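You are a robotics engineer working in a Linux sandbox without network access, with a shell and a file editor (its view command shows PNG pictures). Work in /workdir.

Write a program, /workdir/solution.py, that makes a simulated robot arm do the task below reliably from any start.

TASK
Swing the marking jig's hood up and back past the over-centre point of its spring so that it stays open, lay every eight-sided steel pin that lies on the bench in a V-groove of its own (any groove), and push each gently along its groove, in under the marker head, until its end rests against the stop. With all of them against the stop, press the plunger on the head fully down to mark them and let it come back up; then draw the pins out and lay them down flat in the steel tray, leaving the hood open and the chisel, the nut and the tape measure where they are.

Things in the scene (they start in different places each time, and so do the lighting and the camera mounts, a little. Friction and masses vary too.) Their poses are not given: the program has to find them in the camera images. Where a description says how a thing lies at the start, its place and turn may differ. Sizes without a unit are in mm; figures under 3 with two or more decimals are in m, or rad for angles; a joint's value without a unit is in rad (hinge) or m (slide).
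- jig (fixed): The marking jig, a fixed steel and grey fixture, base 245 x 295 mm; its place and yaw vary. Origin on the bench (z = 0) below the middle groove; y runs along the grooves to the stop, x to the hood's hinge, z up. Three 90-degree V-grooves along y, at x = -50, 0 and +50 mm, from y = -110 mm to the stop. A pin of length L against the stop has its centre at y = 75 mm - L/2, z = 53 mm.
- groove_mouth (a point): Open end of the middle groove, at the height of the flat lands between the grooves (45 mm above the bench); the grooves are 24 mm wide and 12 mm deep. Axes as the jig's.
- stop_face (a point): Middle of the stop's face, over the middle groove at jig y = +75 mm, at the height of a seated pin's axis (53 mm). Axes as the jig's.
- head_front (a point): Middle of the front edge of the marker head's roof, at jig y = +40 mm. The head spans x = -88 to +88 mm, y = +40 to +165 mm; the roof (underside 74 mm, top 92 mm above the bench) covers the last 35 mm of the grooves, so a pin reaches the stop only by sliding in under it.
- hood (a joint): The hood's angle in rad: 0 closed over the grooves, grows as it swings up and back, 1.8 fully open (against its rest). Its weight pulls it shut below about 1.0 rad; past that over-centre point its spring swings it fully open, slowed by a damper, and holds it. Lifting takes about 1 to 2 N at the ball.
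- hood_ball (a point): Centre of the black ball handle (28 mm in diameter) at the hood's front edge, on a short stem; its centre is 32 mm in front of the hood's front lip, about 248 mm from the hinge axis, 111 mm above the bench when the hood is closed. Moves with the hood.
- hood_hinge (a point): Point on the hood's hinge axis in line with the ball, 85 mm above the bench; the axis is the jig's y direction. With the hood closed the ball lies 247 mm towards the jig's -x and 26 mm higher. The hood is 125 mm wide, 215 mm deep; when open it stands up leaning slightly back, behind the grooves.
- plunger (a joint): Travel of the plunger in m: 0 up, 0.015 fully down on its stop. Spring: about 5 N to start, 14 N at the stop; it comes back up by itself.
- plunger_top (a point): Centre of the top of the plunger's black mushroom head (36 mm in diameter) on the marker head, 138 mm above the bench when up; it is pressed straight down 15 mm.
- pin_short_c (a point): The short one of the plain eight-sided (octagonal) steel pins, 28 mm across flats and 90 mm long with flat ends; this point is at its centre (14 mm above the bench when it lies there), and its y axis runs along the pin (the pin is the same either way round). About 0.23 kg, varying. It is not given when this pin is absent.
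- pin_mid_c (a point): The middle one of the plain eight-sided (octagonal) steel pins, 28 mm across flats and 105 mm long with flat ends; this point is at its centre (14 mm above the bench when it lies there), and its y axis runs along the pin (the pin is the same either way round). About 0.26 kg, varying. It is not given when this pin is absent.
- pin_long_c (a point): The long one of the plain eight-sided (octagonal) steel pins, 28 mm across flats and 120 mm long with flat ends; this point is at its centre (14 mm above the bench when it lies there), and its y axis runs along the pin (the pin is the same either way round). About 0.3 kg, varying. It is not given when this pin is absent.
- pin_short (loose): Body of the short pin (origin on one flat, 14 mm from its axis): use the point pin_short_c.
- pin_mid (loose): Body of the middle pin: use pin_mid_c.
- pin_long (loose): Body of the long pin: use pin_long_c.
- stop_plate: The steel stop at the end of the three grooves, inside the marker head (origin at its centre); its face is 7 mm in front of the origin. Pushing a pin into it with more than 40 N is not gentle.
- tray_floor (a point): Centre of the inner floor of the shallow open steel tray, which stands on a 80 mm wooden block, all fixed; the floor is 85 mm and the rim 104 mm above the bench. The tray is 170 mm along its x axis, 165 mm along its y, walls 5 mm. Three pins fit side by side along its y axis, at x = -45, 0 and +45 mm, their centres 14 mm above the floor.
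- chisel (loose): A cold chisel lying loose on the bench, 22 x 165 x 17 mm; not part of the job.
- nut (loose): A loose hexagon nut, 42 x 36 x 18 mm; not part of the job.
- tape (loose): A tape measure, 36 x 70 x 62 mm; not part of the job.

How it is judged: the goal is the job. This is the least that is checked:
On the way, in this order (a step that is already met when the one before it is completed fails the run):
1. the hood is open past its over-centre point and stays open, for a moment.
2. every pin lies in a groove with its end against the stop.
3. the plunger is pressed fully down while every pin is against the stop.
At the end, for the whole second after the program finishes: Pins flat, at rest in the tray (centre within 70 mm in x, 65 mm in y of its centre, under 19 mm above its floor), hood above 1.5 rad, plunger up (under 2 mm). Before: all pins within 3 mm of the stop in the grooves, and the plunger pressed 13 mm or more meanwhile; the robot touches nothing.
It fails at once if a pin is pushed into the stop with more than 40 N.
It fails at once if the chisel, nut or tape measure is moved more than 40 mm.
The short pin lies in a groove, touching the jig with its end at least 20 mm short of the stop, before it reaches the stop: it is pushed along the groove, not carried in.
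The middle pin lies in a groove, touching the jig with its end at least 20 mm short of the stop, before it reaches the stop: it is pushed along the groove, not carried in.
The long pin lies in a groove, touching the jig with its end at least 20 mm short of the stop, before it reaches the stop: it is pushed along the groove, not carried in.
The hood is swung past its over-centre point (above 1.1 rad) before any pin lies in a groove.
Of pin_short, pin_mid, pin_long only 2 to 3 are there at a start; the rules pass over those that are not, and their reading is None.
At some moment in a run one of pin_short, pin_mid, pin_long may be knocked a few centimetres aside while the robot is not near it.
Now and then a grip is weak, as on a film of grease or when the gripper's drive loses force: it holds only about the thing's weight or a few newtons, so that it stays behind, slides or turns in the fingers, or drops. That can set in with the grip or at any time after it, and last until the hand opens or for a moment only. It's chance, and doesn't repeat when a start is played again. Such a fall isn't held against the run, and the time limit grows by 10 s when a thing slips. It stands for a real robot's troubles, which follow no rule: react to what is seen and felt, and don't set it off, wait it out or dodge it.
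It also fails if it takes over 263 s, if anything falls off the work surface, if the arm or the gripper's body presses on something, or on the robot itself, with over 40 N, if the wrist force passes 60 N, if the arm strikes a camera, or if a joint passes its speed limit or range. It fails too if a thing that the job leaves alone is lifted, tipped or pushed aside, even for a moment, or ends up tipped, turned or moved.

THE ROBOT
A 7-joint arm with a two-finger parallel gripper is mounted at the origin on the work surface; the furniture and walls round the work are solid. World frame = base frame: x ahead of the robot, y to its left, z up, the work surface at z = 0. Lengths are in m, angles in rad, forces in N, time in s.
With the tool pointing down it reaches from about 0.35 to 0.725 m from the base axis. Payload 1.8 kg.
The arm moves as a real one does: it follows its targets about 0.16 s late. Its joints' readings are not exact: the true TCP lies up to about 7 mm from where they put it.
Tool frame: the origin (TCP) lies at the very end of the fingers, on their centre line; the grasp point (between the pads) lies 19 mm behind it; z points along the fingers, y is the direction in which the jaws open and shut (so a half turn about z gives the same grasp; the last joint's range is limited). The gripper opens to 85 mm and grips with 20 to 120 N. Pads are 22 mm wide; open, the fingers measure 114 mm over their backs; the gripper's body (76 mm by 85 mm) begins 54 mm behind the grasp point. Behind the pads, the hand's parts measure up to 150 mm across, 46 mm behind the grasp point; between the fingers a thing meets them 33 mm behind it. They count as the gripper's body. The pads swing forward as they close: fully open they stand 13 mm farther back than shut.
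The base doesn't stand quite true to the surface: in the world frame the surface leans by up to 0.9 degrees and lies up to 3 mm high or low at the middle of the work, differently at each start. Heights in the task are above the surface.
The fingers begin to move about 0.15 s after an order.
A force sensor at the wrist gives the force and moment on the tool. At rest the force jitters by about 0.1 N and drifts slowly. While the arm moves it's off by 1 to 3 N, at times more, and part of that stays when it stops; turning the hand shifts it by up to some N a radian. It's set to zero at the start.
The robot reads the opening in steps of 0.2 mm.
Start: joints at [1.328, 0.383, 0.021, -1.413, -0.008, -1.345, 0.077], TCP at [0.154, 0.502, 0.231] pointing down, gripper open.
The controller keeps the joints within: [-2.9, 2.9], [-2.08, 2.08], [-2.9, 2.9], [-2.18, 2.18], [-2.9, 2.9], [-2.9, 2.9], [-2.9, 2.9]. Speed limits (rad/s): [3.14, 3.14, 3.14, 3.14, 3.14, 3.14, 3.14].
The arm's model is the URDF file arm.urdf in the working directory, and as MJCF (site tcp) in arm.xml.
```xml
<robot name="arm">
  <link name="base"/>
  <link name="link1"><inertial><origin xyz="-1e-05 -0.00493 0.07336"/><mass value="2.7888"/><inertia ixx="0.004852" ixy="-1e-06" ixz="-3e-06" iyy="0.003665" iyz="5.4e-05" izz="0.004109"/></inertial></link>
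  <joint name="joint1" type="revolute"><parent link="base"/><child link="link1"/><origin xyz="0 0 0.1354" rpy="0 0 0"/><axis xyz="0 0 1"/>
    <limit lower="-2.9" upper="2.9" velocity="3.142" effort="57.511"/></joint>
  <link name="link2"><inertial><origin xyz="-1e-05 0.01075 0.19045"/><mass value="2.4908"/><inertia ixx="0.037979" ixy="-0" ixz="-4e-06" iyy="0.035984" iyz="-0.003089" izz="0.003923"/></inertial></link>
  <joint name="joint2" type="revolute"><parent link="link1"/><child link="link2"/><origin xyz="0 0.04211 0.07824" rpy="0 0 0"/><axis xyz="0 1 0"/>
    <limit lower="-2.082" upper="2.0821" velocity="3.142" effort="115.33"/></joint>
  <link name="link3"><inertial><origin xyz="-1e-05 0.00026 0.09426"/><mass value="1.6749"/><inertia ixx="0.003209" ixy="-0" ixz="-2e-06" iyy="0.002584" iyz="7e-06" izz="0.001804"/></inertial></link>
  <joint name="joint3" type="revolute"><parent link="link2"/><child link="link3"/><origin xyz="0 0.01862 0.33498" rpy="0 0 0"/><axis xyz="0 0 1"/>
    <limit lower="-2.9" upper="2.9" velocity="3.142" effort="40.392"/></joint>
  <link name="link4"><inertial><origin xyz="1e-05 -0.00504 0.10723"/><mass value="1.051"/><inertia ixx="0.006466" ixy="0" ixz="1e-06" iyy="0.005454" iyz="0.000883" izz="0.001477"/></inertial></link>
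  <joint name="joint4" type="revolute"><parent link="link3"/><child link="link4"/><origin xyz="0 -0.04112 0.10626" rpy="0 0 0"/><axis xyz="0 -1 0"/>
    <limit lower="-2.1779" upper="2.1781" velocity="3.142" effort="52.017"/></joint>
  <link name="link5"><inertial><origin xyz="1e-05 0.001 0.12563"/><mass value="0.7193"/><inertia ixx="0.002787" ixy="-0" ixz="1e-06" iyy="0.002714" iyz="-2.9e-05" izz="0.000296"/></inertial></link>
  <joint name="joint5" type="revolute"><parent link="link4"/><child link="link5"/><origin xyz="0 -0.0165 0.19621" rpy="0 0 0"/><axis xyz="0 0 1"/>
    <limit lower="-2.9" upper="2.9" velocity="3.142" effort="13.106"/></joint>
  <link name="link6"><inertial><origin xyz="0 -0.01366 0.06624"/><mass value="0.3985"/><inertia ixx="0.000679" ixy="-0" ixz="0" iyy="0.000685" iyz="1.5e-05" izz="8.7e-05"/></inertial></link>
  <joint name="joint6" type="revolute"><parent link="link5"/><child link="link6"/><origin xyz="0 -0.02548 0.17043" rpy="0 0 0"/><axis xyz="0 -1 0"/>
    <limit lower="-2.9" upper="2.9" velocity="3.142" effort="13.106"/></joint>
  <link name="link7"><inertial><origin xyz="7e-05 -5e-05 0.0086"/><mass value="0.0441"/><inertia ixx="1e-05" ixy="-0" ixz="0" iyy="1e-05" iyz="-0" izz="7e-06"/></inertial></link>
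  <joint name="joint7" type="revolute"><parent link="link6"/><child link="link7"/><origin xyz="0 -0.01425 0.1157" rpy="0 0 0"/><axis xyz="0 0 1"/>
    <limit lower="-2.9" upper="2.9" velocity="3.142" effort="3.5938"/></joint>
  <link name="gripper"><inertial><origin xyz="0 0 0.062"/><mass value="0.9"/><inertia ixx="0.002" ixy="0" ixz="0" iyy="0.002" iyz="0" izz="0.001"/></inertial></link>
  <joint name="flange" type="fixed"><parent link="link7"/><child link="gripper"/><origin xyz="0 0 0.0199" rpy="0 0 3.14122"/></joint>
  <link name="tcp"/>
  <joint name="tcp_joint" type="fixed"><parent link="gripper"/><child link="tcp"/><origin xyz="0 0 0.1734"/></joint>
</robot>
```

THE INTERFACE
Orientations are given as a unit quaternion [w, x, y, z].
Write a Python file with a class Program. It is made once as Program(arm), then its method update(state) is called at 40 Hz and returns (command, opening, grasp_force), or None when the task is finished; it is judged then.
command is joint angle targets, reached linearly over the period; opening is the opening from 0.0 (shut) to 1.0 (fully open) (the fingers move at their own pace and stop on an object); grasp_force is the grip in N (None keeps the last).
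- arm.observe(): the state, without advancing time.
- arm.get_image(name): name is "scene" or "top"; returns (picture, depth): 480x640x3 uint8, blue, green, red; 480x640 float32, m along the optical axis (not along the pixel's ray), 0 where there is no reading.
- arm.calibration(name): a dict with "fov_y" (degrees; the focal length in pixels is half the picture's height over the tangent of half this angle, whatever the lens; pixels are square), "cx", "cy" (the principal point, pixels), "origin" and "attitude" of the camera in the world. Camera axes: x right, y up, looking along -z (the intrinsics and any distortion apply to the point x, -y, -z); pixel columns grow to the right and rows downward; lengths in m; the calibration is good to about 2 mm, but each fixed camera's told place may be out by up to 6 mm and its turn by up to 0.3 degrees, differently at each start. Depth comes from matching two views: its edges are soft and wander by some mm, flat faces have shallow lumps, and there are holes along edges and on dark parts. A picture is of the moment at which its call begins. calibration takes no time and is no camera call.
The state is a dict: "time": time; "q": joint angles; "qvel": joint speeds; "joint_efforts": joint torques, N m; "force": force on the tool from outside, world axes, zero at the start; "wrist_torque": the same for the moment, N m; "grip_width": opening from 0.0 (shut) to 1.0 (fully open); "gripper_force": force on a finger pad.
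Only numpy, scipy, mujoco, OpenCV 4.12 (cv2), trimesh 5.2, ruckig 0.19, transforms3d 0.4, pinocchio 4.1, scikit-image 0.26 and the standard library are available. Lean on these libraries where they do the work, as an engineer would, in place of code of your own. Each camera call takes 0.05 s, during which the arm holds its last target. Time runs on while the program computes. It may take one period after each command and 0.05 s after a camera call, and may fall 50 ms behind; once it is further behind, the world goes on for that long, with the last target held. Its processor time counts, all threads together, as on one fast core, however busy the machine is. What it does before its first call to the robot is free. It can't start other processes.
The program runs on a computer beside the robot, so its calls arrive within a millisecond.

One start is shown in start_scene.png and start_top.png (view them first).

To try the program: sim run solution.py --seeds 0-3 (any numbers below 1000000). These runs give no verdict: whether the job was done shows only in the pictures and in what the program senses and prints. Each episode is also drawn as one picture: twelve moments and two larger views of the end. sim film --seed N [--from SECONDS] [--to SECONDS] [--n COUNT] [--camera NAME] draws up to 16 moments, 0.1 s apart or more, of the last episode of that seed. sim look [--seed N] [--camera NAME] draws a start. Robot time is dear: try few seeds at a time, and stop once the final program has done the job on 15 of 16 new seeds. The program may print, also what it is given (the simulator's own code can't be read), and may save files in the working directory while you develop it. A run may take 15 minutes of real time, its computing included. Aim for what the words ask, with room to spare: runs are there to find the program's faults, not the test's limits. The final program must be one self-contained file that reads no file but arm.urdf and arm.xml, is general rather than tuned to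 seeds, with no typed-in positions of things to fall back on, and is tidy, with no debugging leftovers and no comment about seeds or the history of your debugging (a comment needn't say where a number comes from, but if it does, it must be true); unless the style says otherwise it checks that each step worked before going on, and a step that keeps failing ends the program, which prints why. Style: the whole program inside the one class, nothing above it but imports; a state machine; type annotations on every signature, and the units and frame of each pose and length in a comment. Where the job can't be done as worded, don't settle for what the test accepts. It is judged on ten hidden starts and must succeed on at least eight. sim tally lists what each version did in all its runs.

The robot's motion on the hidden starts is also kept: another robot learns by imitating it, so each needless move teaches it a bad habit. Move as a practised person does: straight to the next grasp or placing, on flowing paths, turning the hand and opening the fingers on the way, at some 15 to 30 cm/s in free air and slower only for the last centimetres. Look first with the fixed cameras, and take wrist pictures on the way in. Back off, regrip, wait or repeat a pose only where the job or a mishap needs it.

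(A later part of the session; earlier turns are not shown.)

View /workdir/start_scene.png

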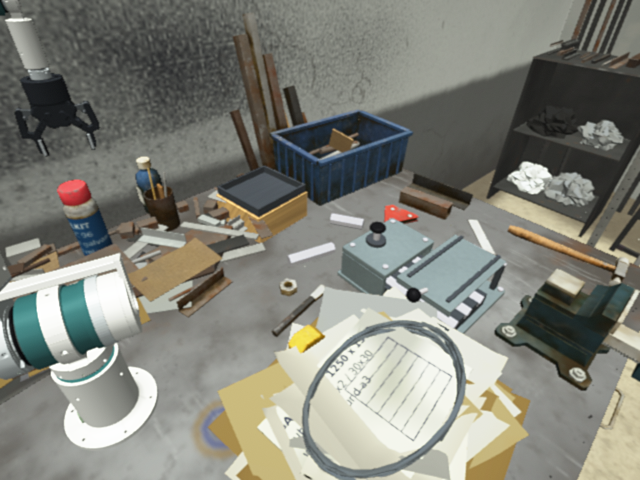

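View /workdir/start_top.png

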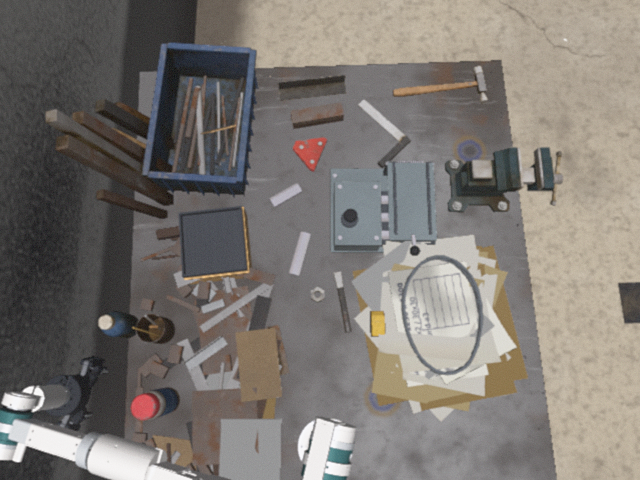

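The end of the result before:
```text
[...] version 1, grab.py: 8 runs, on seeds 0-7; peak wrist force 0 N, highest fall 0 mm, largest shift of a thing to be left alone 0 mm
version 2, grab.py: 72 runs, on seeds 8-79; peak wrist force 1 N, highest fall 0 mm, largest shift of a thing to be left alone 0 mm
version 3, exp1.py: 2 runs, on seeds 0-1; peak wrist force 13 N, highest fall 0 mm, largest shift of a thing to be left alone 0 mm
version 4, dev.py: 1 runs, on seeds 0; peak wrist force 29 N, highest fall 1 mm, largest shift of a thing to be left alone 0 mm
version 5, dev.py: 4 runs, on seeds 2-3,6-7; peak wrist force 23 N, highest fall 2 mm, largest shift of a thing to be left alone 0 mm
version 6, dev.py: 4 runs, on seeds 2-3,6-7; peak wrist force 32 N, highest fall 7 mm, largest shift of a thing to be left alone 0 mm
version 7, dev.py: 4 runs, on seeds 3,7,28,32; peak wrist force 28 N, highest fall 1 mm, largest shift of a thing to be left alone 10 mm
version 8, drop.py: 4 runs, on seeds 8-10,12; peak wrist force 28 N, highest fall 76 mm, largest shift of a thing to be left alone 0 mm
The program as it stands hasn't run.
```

```bash
cd /workdir && sed -n 480,880p solution.py
```

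```bash
cd /workdir && sed -n 880,1255p solution.py
```

```text
            yaw = self._nearest_yaw(seat[3], seat)
            point = seat[:3] - [self.overhang * np.cos(yaw), self.overhang * np.sin(yaw), self.bite]
            return np.r_[point, yaw, 0.0, 0.0]

        planned = hand()
        yield from self._travel(self._backed(planned, self.HOVER), self.CARRY_Z, 0.0)
        views = self._look("scene")
        self._sight_hand(*views)
        tipped = self._see_held_pin(views) > 0.15
        if self._follow_up(views):
            return False
        seat = find_seat()
        target = hand()
        if np.linalg.norm(target - planned) > 0.006:
            yield from self._glide(self._backed(target, self.HOVER), self.NEAR)
        if tipped:  # a light grip lets the surface level it again
            self.grip = self.LIGHT
        path = [(self._backed(target, 0.003), self.NEAR), (self._backed(target, -0.010), self.CREEP)]
        touched = yield from self._feel(path, 16.0, soft=(target[2] + 0.006, 4.5))
        level = touched and abs(self.tcp[2] - target[2]) < 0.007
        pin.pose[:5], pin.status = np.r_[seat, 0.0], status if level else "lost"
        self.opening, self.grip = opening, self.LIGHT
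        for _ in range(30):
            yield
            if self.width > 0.031:
                break
        if not level:
            raise self.Mishap("the pin did not come to rest where it should")
        return True

    def _in_jig(self, pose: np.ndarray) -> np.ndarray:
        """A pin's centre (m) in the jig frame."""
        return self._into(self.jig, pose[:3])

    def _groove_seat(self) -> np.ndarray:
        """A seat for the held pin in an empty groove; the outer ones first, which leaves the fingers most room."""
        along = self.CLEAR_Y - self.pin.pose[5] / 2
        others = [other.pose for other in self._having("laid", "seated", "loose")]
        seats = []
        for x in sorted(self.GROOVES, key=lambda x: -abs(x)):
            groove = self._out_of(self.jig, [(x, y, self.SEAT_Z) for y in np.linspace(-0.11, self.STOP_Y, 20)])
            room = min([0.02] + [self._pin_gap(other, groove).min() for other in others])
            seats.append((room, np.r_[self._out_of(self.jig, [x, along, self.SEAT_Z]), self.jig[2] + np.pi / 2]))
        return max(seats, key=lambda seat: seat[0])[1]

    def _tray_slot(self, length: float, others: list[np.ndarray]) -> tuple[float, np.ndarray]:
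        """The room (m, up to 1 mm) for a pin of a length (m) and the fingers among other pins, and its seat."""
        along_y = self.tray[2] + np.pi / 2
        usual = (0.046, -0.046, 0.0) if len(self.pins) > 2 else (0.030, -0.030)  # m, tray x
        other_ways = product([along_y, *(other[3] for other in others), self.tray[2]],
                             sorted(np.linspace(-0.048, 0.048, 25), key=abs, reverse=True))
        outline = np.array([*product(np.linspace(-0.5, 0.5, 9) * length, (-self.RADIUS, 0.0, self.RADIUS), (0.0,)),
                            *product((-0.02, 0.0, 0.02), np.array([-1, 1]) * (self.RADIUS + self.FINGER), (0.0,))])
        height, best = self.TRAY_FLOOR + self.RADIUS, (-np.inf, np.zeros(4))
        for yaw, across in [*product([along_y], usual), *other_ways]:
            place = np.r_[self.tray[:2] + across * np.array([np.sin(yaw), -np.cos(yaw)]), yaw]
            points = self._out_of(place, outline + [0.0, 0.0, height])
            room = min([0.001, self._fixture_gap(points).min()] + [self._pin_gap(o, points).min() + 0.001 for o in others])
            best = max(best, (room, np.r_[place[:2], height, yaw]), key=lambda slot: slot[0])
            if room == 0.001:
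                break
        return best

    def _tray_seat(self) -> np.ndarray:
        """A seat for the held pin in the tray."""
        return self._tray_slot(self.pin.pose[5], [pin.pose for pin in self._having("stowed")])[1]

    def _tray_blocker(self) -> list[Pin]:
        """A pin in the tray, if there is one, that must be laid anew to make room for those to come."""
        stowed = self._having("stowed")

        def all_fit(staying: list[Program.Pin]) -> bool:
            poses = [pin.pose for pin in staying]
            for pin in self.pins:
                if pin not in staying:
                    room, seat = self._tray_slot(pin.pose[5], poses)
                    poses.append(np.r_[seat, 0.0, pin.pose[5]])
                    if room < -0.001:
                        return False
            return True

        if not stowed or all_fit(stowed):
            return []
        movable = [pin for pin in stowed if len(pin.misses) < 2]
        return ([pin for pin in movable if all_fit([other for other in stowed if other is not pin])] or movable)[:1]

    def _lies_in_tray(self, pose: np.ndarray) -> bool:
        """Whether a pin lies flat on the tray's floor."""
        x, y, z = self._into(self.tray, pose[:3])
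        return abs(x) < 0.069 and abs(y) < 0.064 and abs(z - self.TRAY_FLOOR - self.RADIUS) < 0.005 and abs(pose[4]) < 0.10

    def _hand_outline(self, opening: float) -> np.ndarray:
        """Points (m, tool frame) on the hand, and where the fingers sweep as they close from `opening` (m)."""
        half = opening / 2
        fingers = product((-self.PAD_HALF, 0.0, self.PAD_HALF), np.linspace(self.RADIUS, half + self.FINGER, 4),
                          (0.0, 0.012, 0.026))
        tiers = ((0.015, half + 0.030, 0.044), (0.020, min(half + 0.036, 0.075), 0.065),  # [x, y, height]
                 (0.020, 0.058 + 0.2 * opening, 0.082), (0.020, 0.058 + 0.2 * opening, 0.105),
                 (0.038, 0.043, 0.073), (0.038, 0.043, 0.120))
        upper = [(x * a, y * b, height) for x, y, height in tiers for a in (-1, 0, 1) for b in (0.5, 1.0)]
        points = np.array([*fingers, *upper])
        return np.vstack([points * [1, 1, -1], points * [1, -1, -1]])

    def _plan_grasp(self, pin: Pin) -> tuple[np.ndarray, float]:
        """The hand pose and opening (m) for a loose pin: upright and central unless something is in the way."""
        yaw = self._nearest_yaw(pin.pose[3], pin.pose)
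        heading = np.array([np.cos(pin.pose[3]), np.sin(pin.pose[3])])
        tipping = np.clip(pin.pose[4], -0.6, 0.6) * np.array([heading[1], -heading[0]])
        others = [other.pose for other in self._having("loose", "laid", "seated", "stowed") if other is not pin]
        openings = (0.085, 0.070, 0.055, 0.040) if pin.buried else (0.060, 0.048, 0.038)
        outlines = {opening: self._hand_outline(opening) for opening in openings}
        margin = 0.008 + 0.005 * len(pin.misses)  # m: the room wanted round the hand
        best = (np.inf, self.goal, self.FULL_OPENING)
        for roll, shift, opening in product((0.0, -0.18, 0.18, -0.35, 0.35), (0.0, -0.012, 0.012, -0.024, 0.024), openings):
            cost = 350 * abs(shift) + 25 * abs(roll) + 150 * (openings[0] - opening)
            if cost >= best[0]:
                continue
            pose = np.r_[pin.pose[:3] + shift * self._axis(pin.pose), yaw, tipping + roll * heading]
            pose = self._backed(pose, 0.008 * abs(roll) - self.BITE)
            way_in = [self._backed(pose, back)[:3] for back in (0.0, self.HOVER / 2)]
            way_in += [self._backed(pose, self.HOVER)[:3] + [0.0, 0.0, up] for up in np.arange(0.0, 0.10, 0.015)]
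            points = (np.array(way_in)[:, None] + outlines[opening] @ self._rotation(pose).T).reshape(-1, 3)
            fixed = self._fixture_gap(points).min()
            loose = min([self.clutter.query(points, distance_upper_bound=margin)[0].min()]
                        + [self._pin_gap(other, points).min() for other in others])
            cost += 3000 * (max(margin - 0.002 - fixed, 0.0) + max(-0.002 - points[:, 2].min(), 0.0))
            cost += 2000 * max(margin - loose, 0.0)
            best = min(best, (cost, pose, opening), key=lambda choice: choice[0])
        return best[1], best[2]

    # ------------------------------------------------------------------ motion

    @staticmethod
    def _rotation(pose: np.ndarray) -> np.ndarray:
        """The tool's axes at a hand pose, as columns in the bench frame."""
        turn = Rotation.from_rotvec([pose[4], pose[5], 0.0]) * Rotation.from_euler("z", pose[3])
        return turn.as_matrix() * [1.0, -1.0, -1.0]

    def _backed(self, pose: np.ndarray, distance: float) -> np.ndarray:
        """A hand pose moved back along the fingers by a distance (m)."""
        return np.r_[pose[:3] - distance * self._rotation(pose)[:, 2], pose[3:]]

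    def _nearest_yaw(self, yaw: float, where: np.ndarray) -> float:
        """Of a yaw's half turns, the nearest that the last joint allows at a point (m, bench frame)."""
        options = self._wrap(yaw) + np.pi * np.arange(-1, 2)
        options = options[abs(options - np.arctan2(where[1], where[0])) < 2.55]
        return float(options[np.argmin(abs(options - self.goal[3]))])

    def _forward(self, joints: np.ndarray) -> tuple[np.ndarray, np.ndarray]:
        """The TCP (m) and the tool's axes by the arm's model, bench frame."""
        self.data.qpos[:] = joints
        mujoco.mj_kinematics(self.model, self.data)
        mujoco.mj_comPos(self.model, self.data)
        site = self.data.site("tcp")
        return (self.bench_rotation.T @ (site.xpos - self.bench_origin),
                self.bench_rotation.T @ site.xmat.reshape(3, 3))

    def _inverse(self, pose: np.ndarray) -> np.ndarray:
        """Joint targets for a hand pose. Joint 3 is left alone; out of reach, the hand leans."""
        lower, upper = self.model.jnt_range.T * 0.98
        upper[3] = -0.35  # rad: the elbow stays bent
        joints, wanted, jacobian = self.joints.copy(), self._rotation(pose), np.zeros((6, 7))
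        scale = np.array([1.0, 1.0, 1.0, 0.1, 0.1, 0.1])
        for _ in range(3):
            point, attitude = self._forward(joints)
            miss = np.array([pose[:3] - point, Rotation.from_matrix(wanted @ attitude.T).as_rotvec()])
            miss = (miss @ self.bench_rotation.T).ravel() * scale
            mujoco.mj_jacSite(self.model, self.data, jacobian[:3], jacobian[3:], self.model.site("tcp").id)
            free = np.arange(7) != 2
            for _ in range(2):
                used = jacobian * scale[:, None] * free
                step = np.linalg.solve(used.T @ used + 2e-5 * np.eye(7), used.T @ miss)
                free &= ~((joints <= lower) & (step < 0) | (joints >= upper) & (step > 0))
            joints = np.clip(joints + step, lower, upper)
        return self.joints + np.clip(joints - self.joints, -2.2 * self.PERIOD, 2.2 * self.PERIOD)

    def _sense(self, state: dict) -> None:
        """Takes in the robot's readings."""
        point, self.attitude = self._forward(state["q"])
        self.tcp = point + self.error
        self.width = state["grip_width"] * self.FULL_OPENING + self.SLACK
        self.forces.append(self.bench_rotation.T @ state["force"])

    def _halt(self) -> None:
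        """Stops the targets at the goal, at once."""
        self.trail.extend([self.goal - np.r_[self.error, 0.0, 0.0, 0.0]] * self.trail.maxlen)

    def _tick(self, bump: float) -> Steps:
        """Lets one period pass, watching for a dropped pin and for a sudden force over `bump` (N)."""
        yield
        if self._having("held") and self.width < 0.022:
            self.pin.status = "lost"
            self.pin.pose[:3] = self.tcp
            raise self.Mishap("the pin slipped out")
        force = self.forces[-1]
        if np.linalg.norm(force - np.median(self.forces, 0)) > bump or np.linalg.norm(force) > bump + 12.0:
            self.goal = np.r_[self.tcp, (self.window @ np.array(self.trail))[3:]]
            self._halt()
            raise self.Mishap("the hand struck something")

    def _wait(self, seconds: float, bump: float = BUMP) -> Steps:
        """Leaves the goal where it is while the arm catches up."""
        for _ in range(round(seconds / self.PERIOD)):
            yield from self._tick(bump)

    def _duration(self, start: np.ndarray, end: np.ndarray, speed: float) -> float:
        """Seconds from one hand pose to another at a speed (m/s)."""
        return max(np.linalg.norm(end[:3] - start[:3]) / speed, np.linalg.norm(end[3:] - start[3:]) / self.TURN, 1e-6)

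    def _follow(self, path: list[tuple[np.ndarray, float]], bump: float = BUMP) -> Steps:
        """Leads the goal through (hand pose, speed in m/s) waypoints, without stopping at the last."""
        poses = np.array([self.goal] + [pose for pose, _ in path])
        times = np.cumsum([0.0] + [self._duration(start, *leg) for start, leg in zip(poses, path)])
        for time in np.linspace(0.0, times[-1], max(round(times[-1] / self.PERIOD), 1) + 1)[1:]:
            self.goal = np.array([np.interp(time, times, column) for column in poses.T])
            yield from self._tick(bump)

    def _glide(self, target: np.ndarray, speed: float, bump: float = BUMP) -> Steps:
        """Leads the goal straight to a hand pose at a speed (m/s)."""
        yield from self._follow([(target, speed)], bump)

    def _travel(self, target: np.ndarray, height: float, opening: float) -> Steps:
        """Up to a height (m), across and down to a hand pose, in one rounded sweep.

        The fingers go to `opening` (m) on the way, once they have risen clear.
        """
        if self.sightings:
            self.error = min(self.sightings[::-1], key=lambda seen: round(np.linalg.norm(seen[0] - target[:3]), 1))[1]
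        if np.linalg.norm(target[:2] - self.goal[:2]) < 0.012 and abs(target[3] - self.goal[3]) < 0.2:
            height = 0.0
        corners = [self.goal, *(np.r_[pose[:2], max(pose[2], height), pose[3:]] for pose in (self.goal, target)), target]
        across = np.linalg.norm(corners[2][:3] - corners[1][:3])
        path = []
        for index, speed in ((1, self.FAST), (2, 0.20)):
            corner, end, middle = corners[index], corners[3 * index - 3], corners[3 - index]
            upright = np.linalg.norm(end[:3] - corner[:3])
            legs = [corner + (end - corner) * min(0.06 / max(upright, 1e-6), 1.0),
                    corner + (middle - corner) * min(0.07 / max(across, 1e-6), 0.5)]
            first, last = legs if index == 1 else legs[::-1]
            path.append((first, self.FAST))
            path += [((1 - t) ** 2 * first + 2 * t * (1 - t) * corner + t**2 * last, speed)
                     for t in np.linspace(0.0, 1.0, 9)[1:]]
        clear = min(self.tcp[2] + 0.025, height - 0.03)
        for _ in self._follow(path + [(target, 0.16)]):
            if self.tcp[2] > clear:
                self.opening = opening
            yield
        self.opening = opening

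    def _feel(self, path: list[tuple[np.ndarray, float]], force: float, linger: float = 0.5,
              soft: tuple[float, float] = (-np.inf, 0.0)) -> Steps:
        """Follows a straight path until something holds the hand back with `force` (N); returns whether it did.

        Below the height soft[0] (m), soft[1] (N) is enough. At the end it waits `linger` (s).
        """
        direction = path[-1][0][:3] - path[0][0][:3] if len(path) > 1 else path[0][0][:3] - self.goal[:3]
        direction /= max(np.linalg.norm(direction), 1e-9)
        unloaded, progress = np.median(self.forces, 0), deque(maxlen=3)
        for moves in (self._follow(path, force + 14.0), self._wait(linger, force + 14.0)):
            for _ in moves:
                yield
                resistance = (unloaded - (self.forces[-1] + self.forces[-2]) / 2) @ direction
                excess = resistance - (soft[1] if self.tcp[2] < soft[0] else force)
                progress.append(self.tcp @ direction)
                if excess > 5.0 or excess > 0.0 and progress[-1] - progress[0] < 0.0006:
                    self.goal = self.window @ np.array(self.trail) + np.r_[self.error, 0.0, 0.0, 0.0]
                    self.goal[:3] += direction * ((self.tcp - self.goal[:3]) @ direction)
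                    self._halt()
                    return True
        return False

    # ------------------------------------------------------------------ seeing the fixtures

    def _frames(self, name: str, count: int) -> tuple[np.ndarray, np.ndarray]:
        """Mean colour picture and mean depth (m) of some frames."""
        frames = [self.arm.get_image(name) for _ in range(count)]
        colour = sum(frame[0].astype(np.float32) for frame in frames) / count
        readings = sum((frame[1] > 0).astype(np.float32) for frame in frames)
        return colour, sum(frame[1] for frame in frames) / np.maximum(readings, 1.0)

    def _view(self, camera: Camera, colour: np.ndarray, depth: np.ndarray) -> View:
        """A picture as maps of place, shade and tint."""
        blue, green, red = cv2.split(cv2.log(colour + 4.0))
        points = camera.cloud(depth)
        shade, tint = (blue + green + red) / 3, blue - red
        x, y, z = cv2.split(points[::4, ::4] - self.MIDDLE)
        bench = (abs(z) < 0.004) & (np.hypot(x, y) < 0.25)
        return self.View(camera, depth, points, shade - np.median(shade[::4, ::4][bench]),
                         tint - np.median(tint[::4, ::4][bench]))

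    def _levelled_camera(self, name: str, depth: np.ndarray) -> tuple[Camera, np.ndarray]:
        """The camera, set true to the bench it sees, and that plane: [slope x, slope y, z (m)], world."""
        told = self.arm.calibration(name)
        attitude = Rotation.from_quat(told["attitude"], scalar_first=True).as_matrix()
        camera = self.Camera(name, float(depth.shape[0] / 2 / np.tan(np.radians(told["fov_y"]) / 2)),
                             np.array([told["cx"], told["cy"]]), np.array(told["origin"]),
                             attitude * [1.0, -1.0, -1.0])
        points = camera.cloud(depth)[::2, ::2].reshape(-1, 3) - self.MIDDLE
        points = points[(abs(points) < [0.38, 0.40, 0.025]).all(1)]
        design, flat = np.c_[points[:, :2], np.ones(len(points))], np.ones(len(points), bool)
        for band in (0.012, 0.008, 0.005, 0.004, 0.004, 0.004):
            plane = np.linalg.lstsq(design[flat], points[flat, 2], rcond=None)[0]
            flat = abs(points[:, 2] - design @ plane) < band
        level = Rotation.from_rotvec([-plane[1], plane[0], 0.0]).as_matrix()
        camera.origin = level @ (camera.origin - self.MIDDLE - [0.0, 0.0, plane[2]]) + self.MIDDLE
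        camera.rotation = level @ camera.rotation
        return camera, plane

    def _rough_places(self, view: View) -> tuple[np.ndarray, np.ndarray] | None:
        """Places of the jig and the tray, from the rectangles of head, hood and tray seen from above."""
        cell, corner = 0.002, np.array([0.15, -0.6])  # m: a grid over the arm's reach
        x, y = np.meshgrid(corner[0] + cell * np.arange(375), corner[1] + cell * np.arange(600))
        raised = (abs(view.points[..., 2] - 0.110) < 0.035) & (view.tint > 0.05)
        mask = view.camera.sample(raised.astype(np.float32), np.dstack([x, y, np.full_like(x, 0.093)]))
        mask = ndimage.binary_fill_holes(mask > 0.5).astype(np.uint8)
        mask = cv2.morphologyEx(mask, cv2.MORPH_OPEN, np.ones((15, 15), np.uint8))
        plates = []  # [x, y, yaw of the long side, long side, short side]
        for outline in cv2.findContours(mask, cv2.RETR_EXTERNAL, cv2.CHAIN_APPROX_SIMPLE)[0]:
            centre, sides, angle = cv2.minAreaRect(outline)
            if cv2.contourArea(outline) > 0.8 * sides[0] * sides[1]:
                yaw = np.radians(angle) + (np.pi / 2 if sides[0] < sides[1] else 0.0)
                plates.append(np.r_[corner + cell * np.array(centre), yaw, cell * np.sort(sides)[::-1]])
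        found = []
        for size in ((0.176, 0.125), (0.215, 0.125), (0.170, 0.165)):
            misfit = [abs(plate[3:] - size).max() for plate in plates]
            if not plates or min(misfit) > 0.018:
                return None
            found.append(plates[int(np.argmin(misfit))])
        head, hood, tray = found
        yaw = head[2] + self._wrap(hood[2] - head[2]) / 2
        if (head[:2] - hood[:2]) @ [-np.sin(yaw), np.cos(yaw)] < 0:
            yaw += np.pi
        origin = self._out_of(np.r_[head[:2], yaw], [0.0, -(self.HEAD[2] + self.HEAD[3]) / 2, 0.0])
        return np.r_[origin[:2], self._wrap(yaw, 2 * np.pi)], tray[:3]

    def _align(self, camera: Camera, cues: list[tuple[np.ndarray, Any]], place: np.ndarray,
               reach: float) -> np.ndarray:
        """The place within about `reach` (m) at which each cue's map is highest at its marks (m, own frame)."""
        scale = np.array([1.0, 1.0, 10.0])

        def cost(shift: np.ndarray) -> float:
            return -sum(camera.sample(image, self._out_of(place + shift * scale, marks)).sum()
                        for image, marks in cues)

        steps = np.arange(-reach, reach + 1e-6, 0.003)
        start = min((np.array([x, y, 0.0]) for x, y in product(steps, steps)), key=cost)
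        simplex = start + np.vstack([np.zeros(3), 0.002 * np.eye(3)])
        best = optimize.minimize(cost, start, method="Nelder-Mead",
                                 options={"initial_simplex": simplex, "xatol": 1e-4, "fatol": 1.0})
        return place + best.x * scale

    def _align_jig(self, view: View, place: np.ndarray, reach: float) -> np.ndarray:
        """The jig's place, from its bright screws, its dark ribs and its two black knobs."""
        detail = cv2.GaussianBlur(view.shade, (0, 0), 1.0) - cv2.GaussianBlur(view.shade, (0, 0), 3.0)
        detail = cv2.GaussianBlur(np.clip(detail, -0.12, 0.06), (0, 0), 1.0)
        black = cv2.GaussianBlur(self._ramp(view.shade, -0.2, -0.5), (0, 0), 3.5)
        knobs = (self.BALL, np.subtract(self.PLUNGER, [0.0, 0.0, 0.004]))
        cues = [(detail, self.SCREWS), (-0.15 * detail, self.RIBS), (0.15 * black, knobs)]
        return self._align(view.camera, cues, place, reach)

    def _align_tray(self, view: View, place: np.ndarray) -> np.ndarray:
        """The tray's place, from the outline of its bluish steel."""
        eye = self._into(place, view.camera.origin)
        half, marks = (self.TRAY_BOX[1], self.TRAY_BOX[3]), []
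        for axis, sign, along in product((0, 1), (-1, 1), np.linspace(-0.06, 0.06, 13)):
            height = 0.080 if sign * eye[axis] > half[axis] else self.TRAY_BOX[4]
            for side in (-0.002, 0.002):
                marks.append([*np.roll([sign * (half[axis] + side), along], axis), height])
        blue = cv2.GaussianBlur(view.tint * np.exp(view.shade), (0, 0), 0.8)
        return self._align(view.camera, [(blue, marks[::2]), (-blue, marks[1::2])], place, 0.006)

    def _survey_fixtures(self) -> list[View] | None:
        """Finds bench, jig and tray, and brings both cameras into one bench frame."""
        pictures = [self._frames(name, 3) for name in ("top", "scene")]
        self.cameras, planes = zip(*(self._levelled_camera(name, picture[1])
                                     for name, picture in zip(("top", "scene"), pictures)))
        slope_x, slope_y, height = np.mean(planes, 0)
        self.bench_rotation = Rotation.from_rotvec([slope_y, -slope_x, 0.0]).as_matrix()
        self.bench_origin = self.MIDDLE + [0.0, 0.0, 0.4 * height] - self.bench_rotation @ self.MIDDLE
        top, scene = (self._view(camera, *picture) for camera, picture in zip(self.cameras, pictures))
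        rough = self._rough_places(top)
        if rough is None:
            return None
        from_top = self._align_jig(top, rough[0], 0.009)
        from_scene = self._align_jig(scene, from_top, 0.018)
        self.jig = (from_top + from_scene) / 2
        for view, seen in ((top, from_top), (scene, from_scene)):
            view.camera.origin = view.camera.origin + np.r_[self.jig[:2] - seen[:2], 0.0]
        self.tray = self._align_tray(top, rough[1] + np.r_[self.jig[:2] - from_top[:2], 0.0])

        # Turn each camera half way about the jig until both see the tray in one direction. The
        # scene camera judges only across its line of sight well.
        sight, lever = self.tray[:2] - scene.camera.origin[:2], self.tray[:2] - self.jig[:2]
        apart = self._align_tray(scene, self.tray)[:2] - self.tray[:2]
        twist = np.clip(apart @ [-sight[1], sight[0]] / (lever @ sight), -0.012, 0.012)
        pivot = np.r_[self.jig[:2], 0.0]
        for view, angle in ((top, twist / 2), (scene, -twist / 2)):
            turn = Rotation.from_euler("z", angle).as_matrix()
            view.camera.origin = pivot + turn @ (view.camera.origin - pivot)
            view.camera.rotation = turn @ view.camera.rotation
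            view.points = view.camera.cloud(view.depth)
```

```text
            view.points = view.camera.cloud(view.depth)
        self.tray += twist / 2 * np.array([-lever[1], lever[0], 1.0])
        for view in (top, scene):
            self._learn_grey(view)
        return [self._mark_loose(top), self._mark_loose(scene)]

    # ------------------------------------------------------------------ seeing the pins

    def _learn_grey(self, view: View) -> None:
        """Takes the tint of plain grey metal in this light from the bright scrap, which no pin is as high as."""
        bright = (abs(view.points[..., 2] - 0.06) < 0.025) & (view.shade > 0.05) & (view.tint > -0.15)
        bright = cv2.erode(bright.astype(np.uint8), np.ones((3, 3))) > 0
        points = view.points[bright]
        scrap = view.tint[bright][self._in_lane(points) & (self._fixture_gap(points) > 0.03)]
        view.camera.grey = float(np.median(scrap)) if len(scrap) > 50 else 0.02

    def _mark_loose(self, view: View) -> View:
        """Marks the pixels within reach that may show a pin."""
        x, y, z = cv2.split(view.points)
        chosen = ((abs(cv2.magnitude(x, y) - 0.55) < 0.28) & (x > 0.2) & (z > 0.001) & (z < 0.25)
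                  & (view.depth > 0) & (view.shade > -0.5) & (view.tint > -0.13))
        points = view.points[chosen]
        view.loose = np.zeros_like(view.depth)
        view.loose[chosen] = (self._ramp(self._fixture_gap(points), 0.003, 0.007)
                              * self._ramp(points[:, 2], 0.001, 0.005))
        view.steel = view.loose * self._ramp(view.tint - view.camera.grey, 0.02, 0.05) * self._ramp(view.tint, 0.30, 0.22)
        view.likely = np.maximum(view.steel, view.loose * self._ramp(view.shade, 0.05, 0.15))
        return view

    def _look(self, *names: str, frames: int = 1) -> list[View]:
        """Fresh views from the named cameras."""
        pictures = []
        for camera in self.cameras:
            if camera.name in names:
                self._sense(self.arm.observe())
                pictures.append((camera, *self._frames(camera.name, frames)))
        return [self._mark_loose(self._view(*picture)) for picture in pictures]

    def _evidence(self, views: list[View], pins: np.ndarray, rings: int) -> np.ndarray:
        """For each pin pose, the areas (cm2) seen [as steel, at the right depth, not to be there].

        Its faces are sampled at `rings` stations along it. Hidden parts count for nothing.
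        """
        turn = np.arange(8) * np.pi / 4
        stations = (np.arange(rings) + 0.5) / rings - 0.5
        offsets = np.array([(0.0, -0.009), (0.0, 0.009), (-0.009, 0.0), (0.009, 0.0)])
        # Rows: along (in lengths), sideways and up (m); then the normal in the same axes.
        flats = [(s, self.RADIUS * np.sin(a), self.RADIUS * np.cos(a), 0.0, np.sin(a), np.cos(a))
                 for s in stations for a in turn[[0, 1, 2, 6, 7]]]
        ends = [(s / 2, y, z, s, 0.0, 0.0) for s in (-1.0, 1.0) for y, z in offsets]
        model = np.array(flats + ends, np.float32)
        axis = self._axis(pins)
        side = np.stack([-np.sin(pins[:, 3]), np.cos(pins[:, 3]), np.zeros(len(pins))], -1)
        frame = np.stack([axis, side, np.cross(axis, side)], 1).astype(np.float32)
        stretched = frame.copy()
        stretched[:, 0] *= pins[:, 5:6]
        points = model[:, :3] @ stretched + pins[:, None, :3].astype(np.float32)
        area = np.full(points.shape[:2], 6.5 / 4, np.float32)
        area[:, :len(flats)] = 116.0 * pins[:, 5:6] / rings
        total = np.zeros((len(pins), 3))
        for view in views:
            to_eye = view.camera.origin - pins[:, :3]
            to_eye /= np.linalg.norm(to_eye, axis=1, keepdims=True)
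            facing = np.einsum("nij,nj->ni", frame, to_eye).astype(np.float32) @ model[:, 3:].T
            weight = area * np.maximum(facing, 0.0)
            column, row, expected = view.camera.project(points)
            depth = cv2.remap(view.depth, column, row, cv2.INTER_NEAREST)
            steel = cv2.remap(view.steel, column, row, cv2.INTER_LINEAR)
            loose = cv2.remap(view.loose, column, row, cv2.INTER_LINEAR)
            likely = cv2.remap(view.likely, column, row, cv2.INTER_LINEAR)
            beyond = depth - expected
            steel *= self._ramp(abs(beyond), 0.040, 0.020)
            matched = loose / (1.0 + (beyond / 0.005) ** 2)
            absent = self._ramp(beyond, -0.002, 0.012) * (1.0 - likely * self._ramp(beyond, 0.035, 0.020))
            total += np.stack([(weight * part).sum(1) for part in (steel, matched, absent)], 1)
        return total

    def _score(self, views: list[View], pins: np.ndarray, rings: int, weights: tuple) -> np.ndarray:
        """The weighted evidence (cm2) for each pin pose, less a penalty for sinking into anything solid."""
        stations = np.linspace(-0.45, 0.45, 5)[:, None] * (self._axis(pins) * pins[:, 5:6])[:, None] + pins[:, None, :3]
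        sunk = np.maximum(0.007 - self._fixture_gap(stations), 0.012 - stations[..., 2]).max(1)
        return self._evidence(views, pins, rings) @ weights - 3000.0 * np.maximum(sunk, 0.0)

    def _fit_pin(self, views: list[View], guess: np.ndarray, spread: Any,
                 weights: tuple = PLAIN) -> tuple[np.ndarray, float]:
        """The best pin pose about a guess, by cross-entropy search, and its score (cm2).

        The spread is [along, across, up (m), yaw, pitch (rad), length (m)].
        """
        root = np.diag(spread)
        root[:3, :3] = Rotation.from_euler("z", guess[3]).as_matrix() @ root[:3, :3]
        pin, covariance = guess, root @ root.T
        for _ in range(7):
            trials = self.random.multivariate_normal(pin, covariance, 100)
            trials[0] = pin
            trials[:, 5] = np.clip(trials[:, 5], min(self.LENGTHS), max(self.LENGTHS))
            best = trials[np.argsort(self._score(views, trials, 24, weights))[-12:]]
            covariance = 0.7 * (best - pin).T @ (best - pin) / len(best) + 0.1 * covariance
            pin = best.mean(0)
        return pin, float(self._score(views, pin[None], 24, weights)[0])

    def _discount(self, views: list[View], pin: np.ndarray) -> None:
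        """Takes the pixels that a pin explains out of the views."""
        for view in views:
            column, row, _ = view.camera.project(pin[:3])
            window = np.s_[max(int(row) - 60, 0):int(row) + 60, max(int(column) - 60, 0):int(column) + 60]
            apart = self._pin_gap(pin, view.points[window]) > 0.009
            for part in (view.loose, view.steel, view.likely):
                part[window] *= apart

    def _in_lane(self, points: np.ndarray, margin: float = 0.0) -> np.ndarray:
        """Which points (bench frame) lie within reach on the bench between jig and tray, by a margin (m)."""
        lane = self.tray[:2] - self.jig[:2]
        local = self._into(np.r_[self.jig[:2], np.arctan2(lane[1], lane[0])], points)
        return ((local[..., 0] > 0.13 + 2 * margin) & (local[..., 0] < np.linalg.norm(lane) - margin)
                & (abs(local[..., 1]) < 0.26 - margin) & (self._fixture_gap(points) > 0.012)
                & (abs(np.hypot(points[..., 0], points[..., 1]) - 0.55) < 0.22 - margin))

    def _find_bench_pin(self, views: list[View], buried: bool, ruled_out: Any = ()) -> tuple[np.ndarray, float]:
        """The most evident pin lying flat on the bench, unlike the poses ruled out, and its score (cm2)."""

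        def unlike(poses: np.ndarray, other: np.ndarray) -> np.ndarray:
            return ((np.linalg.norm(poses[..., :2] - other[:2], axis=-1) > 0.02)
                    | (abs(self._wrap(poses[..., 3] - other[3])) > 0.3))

        weights = self.BURIED if buried else self.PLAIN
        seeds = np.vstack([view.points[((view.steel if buried else view.likely) > 0.7)
                                       & (view.points[..., 2] < (0.05 if buried else 0.033))] for view in views])
        seeds = seeds[self._in_lane(seeds)]
        count = 5000 if len(seeds) else 0
        trials = np.tile([0.0, 0.0, self.RADIUS, 0.0, 0.0, min(self.LENGTHS)], (count, 1))
        trials[:, 3] = self.random.uniform(0.0, np.pi, count)
        trials[:, :2] = (self.random.choice(seeds, count)[:, :2] + self.random.normal(0.0, 0.008, (count, 2))
                         + self._axis(trials)[:, :2] * self.random.uniform(-0.045, 0.045, (count, 1)))
        trials = trials[self._in_lane(trials[:, :3])]
        if buried:
            cover = views[0].camera.sample(views[0].points[..., 2], trials[:, :3])
            trials = trials[(cover > 0.02) & (cover < 0.10) & self._in_lane(trials[:, :3], 0.035)]
        for pose in ruled_out:
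            trials = trials[unlike(trials, pose)]
        best = (np.zeros(6), 0.0)
        if len(trials):
            trials = trials[np.argsort(-self._evidence(views, trials, 9) @ weights)]
        for _ in range(4 if buried else 2):
            if len(trials):
                fit = self._fit_pin(views, trials[0], (0.006, 0.006, 0.0, 0.10, 0.0, 0.015), weights)
                if (fit[1] > best[1] and self._in_lane(fit[0][:3], 0.03 * buried)
                        and all(unlike(fit[0], pose) for pose in ruled_out)):
                    best = fit
                trials = trials[unlike(trials, trials[0])]
        return best

    def _is_gone(self, views: list[View], pose: np.ndarray) -> bool:
        """Whether the cameras see through a good part of where a pin should be."""
        _, matched, absent = self._evidence(views, pose[None], 24)[0]
        return absent > 3.0 + 0.2 * matched

    def _rear_end(self, views: list[View], groove: float) -> float:
        """Jig y (m) at which the top flat of a pin begins in the groove at jig x = `groove`; inf if none shows."""
        points = np.vstack([view.points[(view.loose > 0.5) & (abs(view.points[..., 2] - self.SEAT_Z - 0.0135) < 0.0055)]
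                            for view in views])
        x, y, _ = self._into(self.jig, points).T
        y = np.sort(y[(abs(x - groove) < 0.008) & (y > -0.17) & (y < self.HEAD[2])])
        dense = y[:-6][y[6:] - y[:-6] < 0.008]  # stray points do not count
        return float(dense[0]) if len(dense) > 15 else np.inf

    def _has_moved(self, views: list[View], pin: Pin) -> bool:
        """Whether a pin is seen to have left its place."""
        x, y, _ = self._in_jig(pin.pose)
        slid = pin.status == "seated" and self._rear_end(views, x) < y - pin.pose[5] / 2 - 0.0055
        return slid or self._is_gone(views, pin.pose)

    def _find_new_pins(self, views: list[View], buried: bool) -> None:
        """Adds the pins on the bench that are not known yet."""
        while len(self.pins) < len(self.LENGTHS):
            pose, score = self._find_bench_pin(views, buried)
            if score < (self.GLIMPSE if buried else self.PLAIN_SIGHT):
                break
            self._discount(views, pose)
            self.pins.append(self.Pin(pose, buried=buried, certain=not buried))

    def _find_fallen_pin(self, views: list[View], length: float) -> tuple[np.ndarray, float]:
        """The most evident pin of a length (m) where the scene has changed, and its score (cm2)."""
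        changes, seeds, count = [], [], 6000
        for view in views:
            changed = (abs(view.depth - self.backgrounds[view.camera.name]) > 0.009).astype(np.uint8)
            changed = cv2.dilate(cv2.erode(changed, np.ones((3, 3))), np.ones((5, 5)))
            changes.append(replace(view, loose=view.loose * changed, steel=view.steel * changed,
                                   likely=view.likely * changed))
            points = view.points[(changes[-1].likely > 0.7) & (view.points[..., 2] < 0.16)]
            seeds.append(points + 0.8 * self.RADIUS * view.camera.rotation[:, 2])
        seeds = np.vstack(seeds)
        if not len(seeds):
            return np.zeros(6), 0.0
        trials = np.full((count, 6), length)
        trials[:, 3] = self.random.uniform(0.0, np.pi, count)
        trials[:, 4] = self.random.normal(0.0, 0.5, count) * (self.random.random(count) < 0.6)
        trials[:, :3] = (self.random.choice(seeds, count) + self.random.normal(0.0, 0.003, (count, 3))
                         + self._axis(trials) * self.random.uniform(-0.4, 0.4, (count, 1)) * length)
        trials = trials[np.argsort(self._score(changes, trials, 9, self.PLAIN))[-4:]]
        pose, score = max((self._fit_pin(changes, trial, (0.012, 0.005, 0.005, 0.15, 0.15, 0.0)) for trial in trials),
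                          key=lambda fit: fit[1])
        return self._fit_pin(views, pose, (0.004, 0.002, 0.002, 0.04, 0.04, 0.0))[0], score

    def _find_grooved_pin(self, views: list[View], length: float) -> np.ndarray | None:
        """The pose of a pin of a length (m) that lies along one of the grooves."""
        for groove in self.GROOVES:
            rear = self._rear_end(views, groove)
            centre = [groove, min(rear, self.STOP_Y - length) + length / 2, self.SEAT_Z]
            pose = np.r_[self._out_of(self.jig, centre), self.jig[2] + np.pi / 2, 0.0, length]
            if rear < self.HEAD[2] and not self._is_gone(views, pose):
                return pose
        return None

    def _follow_up(self, views: list[View], trusted: Pin | None = None, anywhere: bool = False) -> list[Pin]:
        """Checks that the pins are where they were, seeks those that are not, and returns the ones that moved."""
        resting = self._having("loose", "laid", "seated", "stowed")
        moved = [pin for pin in resting if pin is not trusted and self._has_moved(views, pin)]
        for pin in resting:
            if pin in moved:
                pin.status = "lost"
            else:
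                self._discount(views, pin.pose)
        for pin in self._having("lost") if len(views) > 1 else moved:
            if self._seek_in_plain_sight(views, pin) or len(views) > 1 and self._seek_under_scrap(views, pin, anywhere):
                self._discount(views, pin.pose)
        return moved

    def _seek_in_plain_sight(self, views: list[View], pin: Pin) -> bool:
        """Looks for a lost pin in the grooves, then wherever the scene has changed, then on the bench."""
        pose, status = self._find_grooved_pin(views, pin.pose[5]), "laid"
        if pose is None:
            pose, score = self._find_fallen_pin(views, pin.pose[5])
            if score < self.PLAIN_SIGHT:
                pose, score = self._find_bench_pin(views, False)
                pose[5] = pin.pose[5] if self.marked else pose[5]
            if score < self.PLAIN_SIGHT:
                return False
            for level in (0.0, self.HEAD[4], self.TRAY_FLOOR):
                if abs(pose[2] - level - self.RADIUS) < 0.0035 and abs(pose[4]) < 0.08:
                    pose[2], pose[4] = level + self.RADIUS, 0.0
            status = "stowed" if self.marked and self._lies_in_tray(pose) else "loose"
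        pin.pose, pin.status, pin.buried, pin.certain = pose, status, False, True
        return True

    def _seek_under_scrap(self, views: list[View], pin: Pin, anywhere: bool) -> bool:
        """Looks for glimpses of a lost pin near its last place, or `anywhere`; drops one that never was."""
        pose, score = self._find_bench_pin(views, True, pin.misses)
        found = score >= self.GLIMPSE and (anywhere or np.linalg.norm(pose[:2] - pin.pose[:2]) < 0.12)
        if not pin.certain and len(self.pins) > 2 and (not found or len(pin.misses) > 2):
            self.pins.remove(pin)
            return False
        if found:
            pin.pose, pin.status, pin.buried = pose, "loose", True
        return found

    def _see_held_pin(self, views: list[View]) -> float:
        """Measures how the held pin sits in the fingers; returns how far it has tipped (rad)."""
        along = self.attitude[:, 0]
        grip = self.tcp - self.bite * self.attitude[:, 2]
        guess = np.r_[grip + self.overhang * along, np.arctan2(along[1], along[0]), np.arcsin(along[2]), self.pin.pose[5]]
        unsure = 0.0 if self.marked else 0.008  # m: its length is known once it has been at the stop
        pose, score = self._fit_pin(views, guess, (0.008, 0.001, 0.002, 0.01, 0.04, unsure))
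        if self._is_gone(views, guess):
            pose, score = max((pose, score), *(
                self._fit_pin(views, guess + [0.0, 0.0, -0.008, 0.0, pitch, 0.0], (0.015, 0.001, 0.010, 0.01, 0.3, unsure))
                for pitch in (-1.0, -0.3, 0.3, 1.0)), key=lambda fit: fit[1])
        self._discount(views, pose)
        if score < 6.0:
            return 0.0
        self.overhang, self.pin.pose[5] = float((pose[:3] - grip) @ self._axis(pose)), pose[5]
        self.bite = float(np.clip((self.tcp - pose[:3] + self.overhang * self._axis(pose)) @ self.attitude[:, 2],
                                  self.bite - 0.006, self.bite + 0.001))  # a pin only ever sags
        return abs(pose[4] - guess[4])

    # ------------------------------------------------------------------ seeing the rest

    def _sight_hand(self, view: View) -> None:
        """Measures the arm's error from the round side and the flat top of the gripper's body."""
        flange = self.tcp - self.FLANGE * self.attitude[:, 2]
        column, row, _ = view.camera.project(flange)
        window = np.s_[max(int(row) - 45, 0):max(int(row) + 45, 1), max(int(column) - 45, 0):max(int(column) + 45, 1)]
        depth, square = view.depth[window], np.ones((3, 3))
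        if not depth.size:
            return
        nearest = cv2.erode(np.where(depth > 0, depth, np.inf), square)
        smooth = (cv2.dilate(depth, square) - nearest < 0.022) & (depth > 0)
        points = (view.points[window][smooth] - flange) @ self.attitude  # tool frame
        side = points[(abs(points[:, 2] - 0.030) < 0.018) & (np.hypot(*points[:, :2].T) < 0.056), :2]
        if len(side) < 100:
            return
        fit = optimize.least_squares(lambda centre: np.hypot(*(side - centre).T) - self.BODY_RADIUS,
                                     np.zeros(2), loss="soft_l1", f_scale=0.001)
        top = points[(abs(np.hypot(*(points[:, :2] - fit.x).T) - 0.030) < 0.004) & (abs(points[:, 2]) < 0.013), 2]
        shift = self.attitude @ np.r_[fit.x, np.median(top) if len(top) > 15 else 0.0]
        if np.median(abs(fit.fun)) < 0.003 and np.linalg.norm(self.error + shift) < 0.022:
            self.error, self.tcp = self.error + shift, self.tcp + shift
            self.sightings.append((self.tcp, self.error))

    def _hood_angle(self, view: View) -> float:
        """The hood's angle (rad), from the points seen on its plate."""
        points = view.points[::2, ::2][view.tint[::2, ::2] > 0.0]
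        x, y, z = (self._into(self.jig, points) - self.HINGE).T
        plate = (abs(y) < 0.05) & (abs(np.hypot(x, z) - 0.15) < 0.045) & (z > 0.0)
        return float(np.median(np.arctan2(z[plate], -x[plate]))) if plate.sum() > 30 else 0.0

    def _map_clutter(self, views: list[View]) -> None:
        """Keeps the first depth pictures, and the points of the things that the hand must not disturb.

        Those are the low things on the bench, the yellow tape measure and whatever is tall. The heap
        of scrap between those heights is left out, since pins lie in among it.
        """
        self.backgrounds = {view.camera.name: view.depth for view in views}
        top, height = views[0], views[0].points[..., 2]
        by_higher = cv2.dilate((height > 0.028).astype(np.uint8), np.ones((7, 7))) > 0
        solid = (height > 0.009) & (~by_higher | (top.tint < -0.9) | (abs(height - 0.17) < 0.06))
        points = top.points[solid & (top.depth > 0)]
        gaps = [self._fixture_gap(points)] + [self._pin_gap(pin.pose, points) for pin in self.pins]
        points = points[np.minimum.reduce(gaps) > 0.008]
        tall = points[points[:, 2] > 0.04]
        self.clutter = KDTree(np.vstack([points, tall - [0.0, 0.0, 0.012], tall - [0.0, 0.0, 0.024]]))

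    # ------------------------------------------------------------------ geometry

    @staticmethod
    def _out_of(place: np.ndarray, points: Any) -> np.ndarray:
        """Points (m) given in the frame of a place, in the bench frame."""
        turn = Rotation.from_euler("z", place[2]).as_matrix()
        return np.asarray(points) @ turn.T + [place[0], place[1], 0.0]

    @staticmethod
    def _into(place: np.ndarray, points: np.ndarray) -> np.ndarray:
        """Points (m) given in the bench frame, in the frame of a place."""
        turn = Rotation.from_euler("z", place[2]).as_matrix()
        return (points - np.array([place[0], place[1], 0.0], points.dtype)) @ turn.astype(points.dtype)

    @staticmethod
    def _ramp(value: Any, zero: float, one: float) -> np.ndarray:
        """0 up to `zero`, 1 from `one` on, linear between."""
        return np.clip((value - zero) / (one - zero), 0.0, 1.0)

    @staticmethod
    def _wrap(angle: float, period: float = np.pi) -> float:
        """The equivalent angle nearest to zero."""
        return (angle + period / 2) % period - period / 2

    @staticmethod
    def _axis(pin: np.ndarray) -> np.ndarray:
        """Unit vector along a pin (or along each of several), bench frame."""
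        yaw, pitch = pin[..., 3], pin[..., 4]
        return np.stack([np.cos(yaw) * np.cos(pitch), np.sin(yaw) * np.cos(pitch), np.sin(pitch)], -1)

    @staticmethod
    def _box_gap(box: tuple, local: np.ndarray) -> np.ndarray:
        """Distance (m) from a box, along the axis that parts them most; negative inside."""
        x, y, z = local[..., 0], local[..., 1], local[..., 2]
        return np.maximum(np.maximum(np.maximum(box[0] - x, x - box[1]),
                                     np.maximum(box[2] - y, y - box[3])), z - box[4])

    def _fixture_gap(self, points: np.ndarray) -> np.ndarray:
        """Distance (m) of points (bench frame) from the jig and the tray."""
        in_jig, in_tray = self._into(self.jig, points), self._into(self.tray, points)
        boxes = self.JIG_BOXES + (() if self.hood_open else (self.SHUT_HOOD,))
        hollow = np.minimum(self.TRAY_BOX[1] - abs(in_tray[..., 0]),
                            self.TRAY_BOX[3] - abs(in_tray[..., 1])) - 0.005
        gaps = [self._box_gap(box, in_jig) for box in boxes]
        gaps += [self._box_gap(self.TRAY_BLOCK, in_tray),
                 np.maximum(self._box_gap(self.TRAY_BOX, in_tray), hollow)]
        return np.minimum.reduce(gaps)

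    def _pin_gap(self, pin: np.ndarray, points: np.ndarray) -> np.ndarray:
        """Distance (m) of points (bench frame) from a pin."""
        relative = points - pin[:3]
        along = relative @ self._axis(pin)
        across = np.sqrt(np.maximum((relative**2).sum(-1) - along**2, 0.0))
        return np.maximum(across - self.RADIUS, abs(along) - pin[5] / 2)
```

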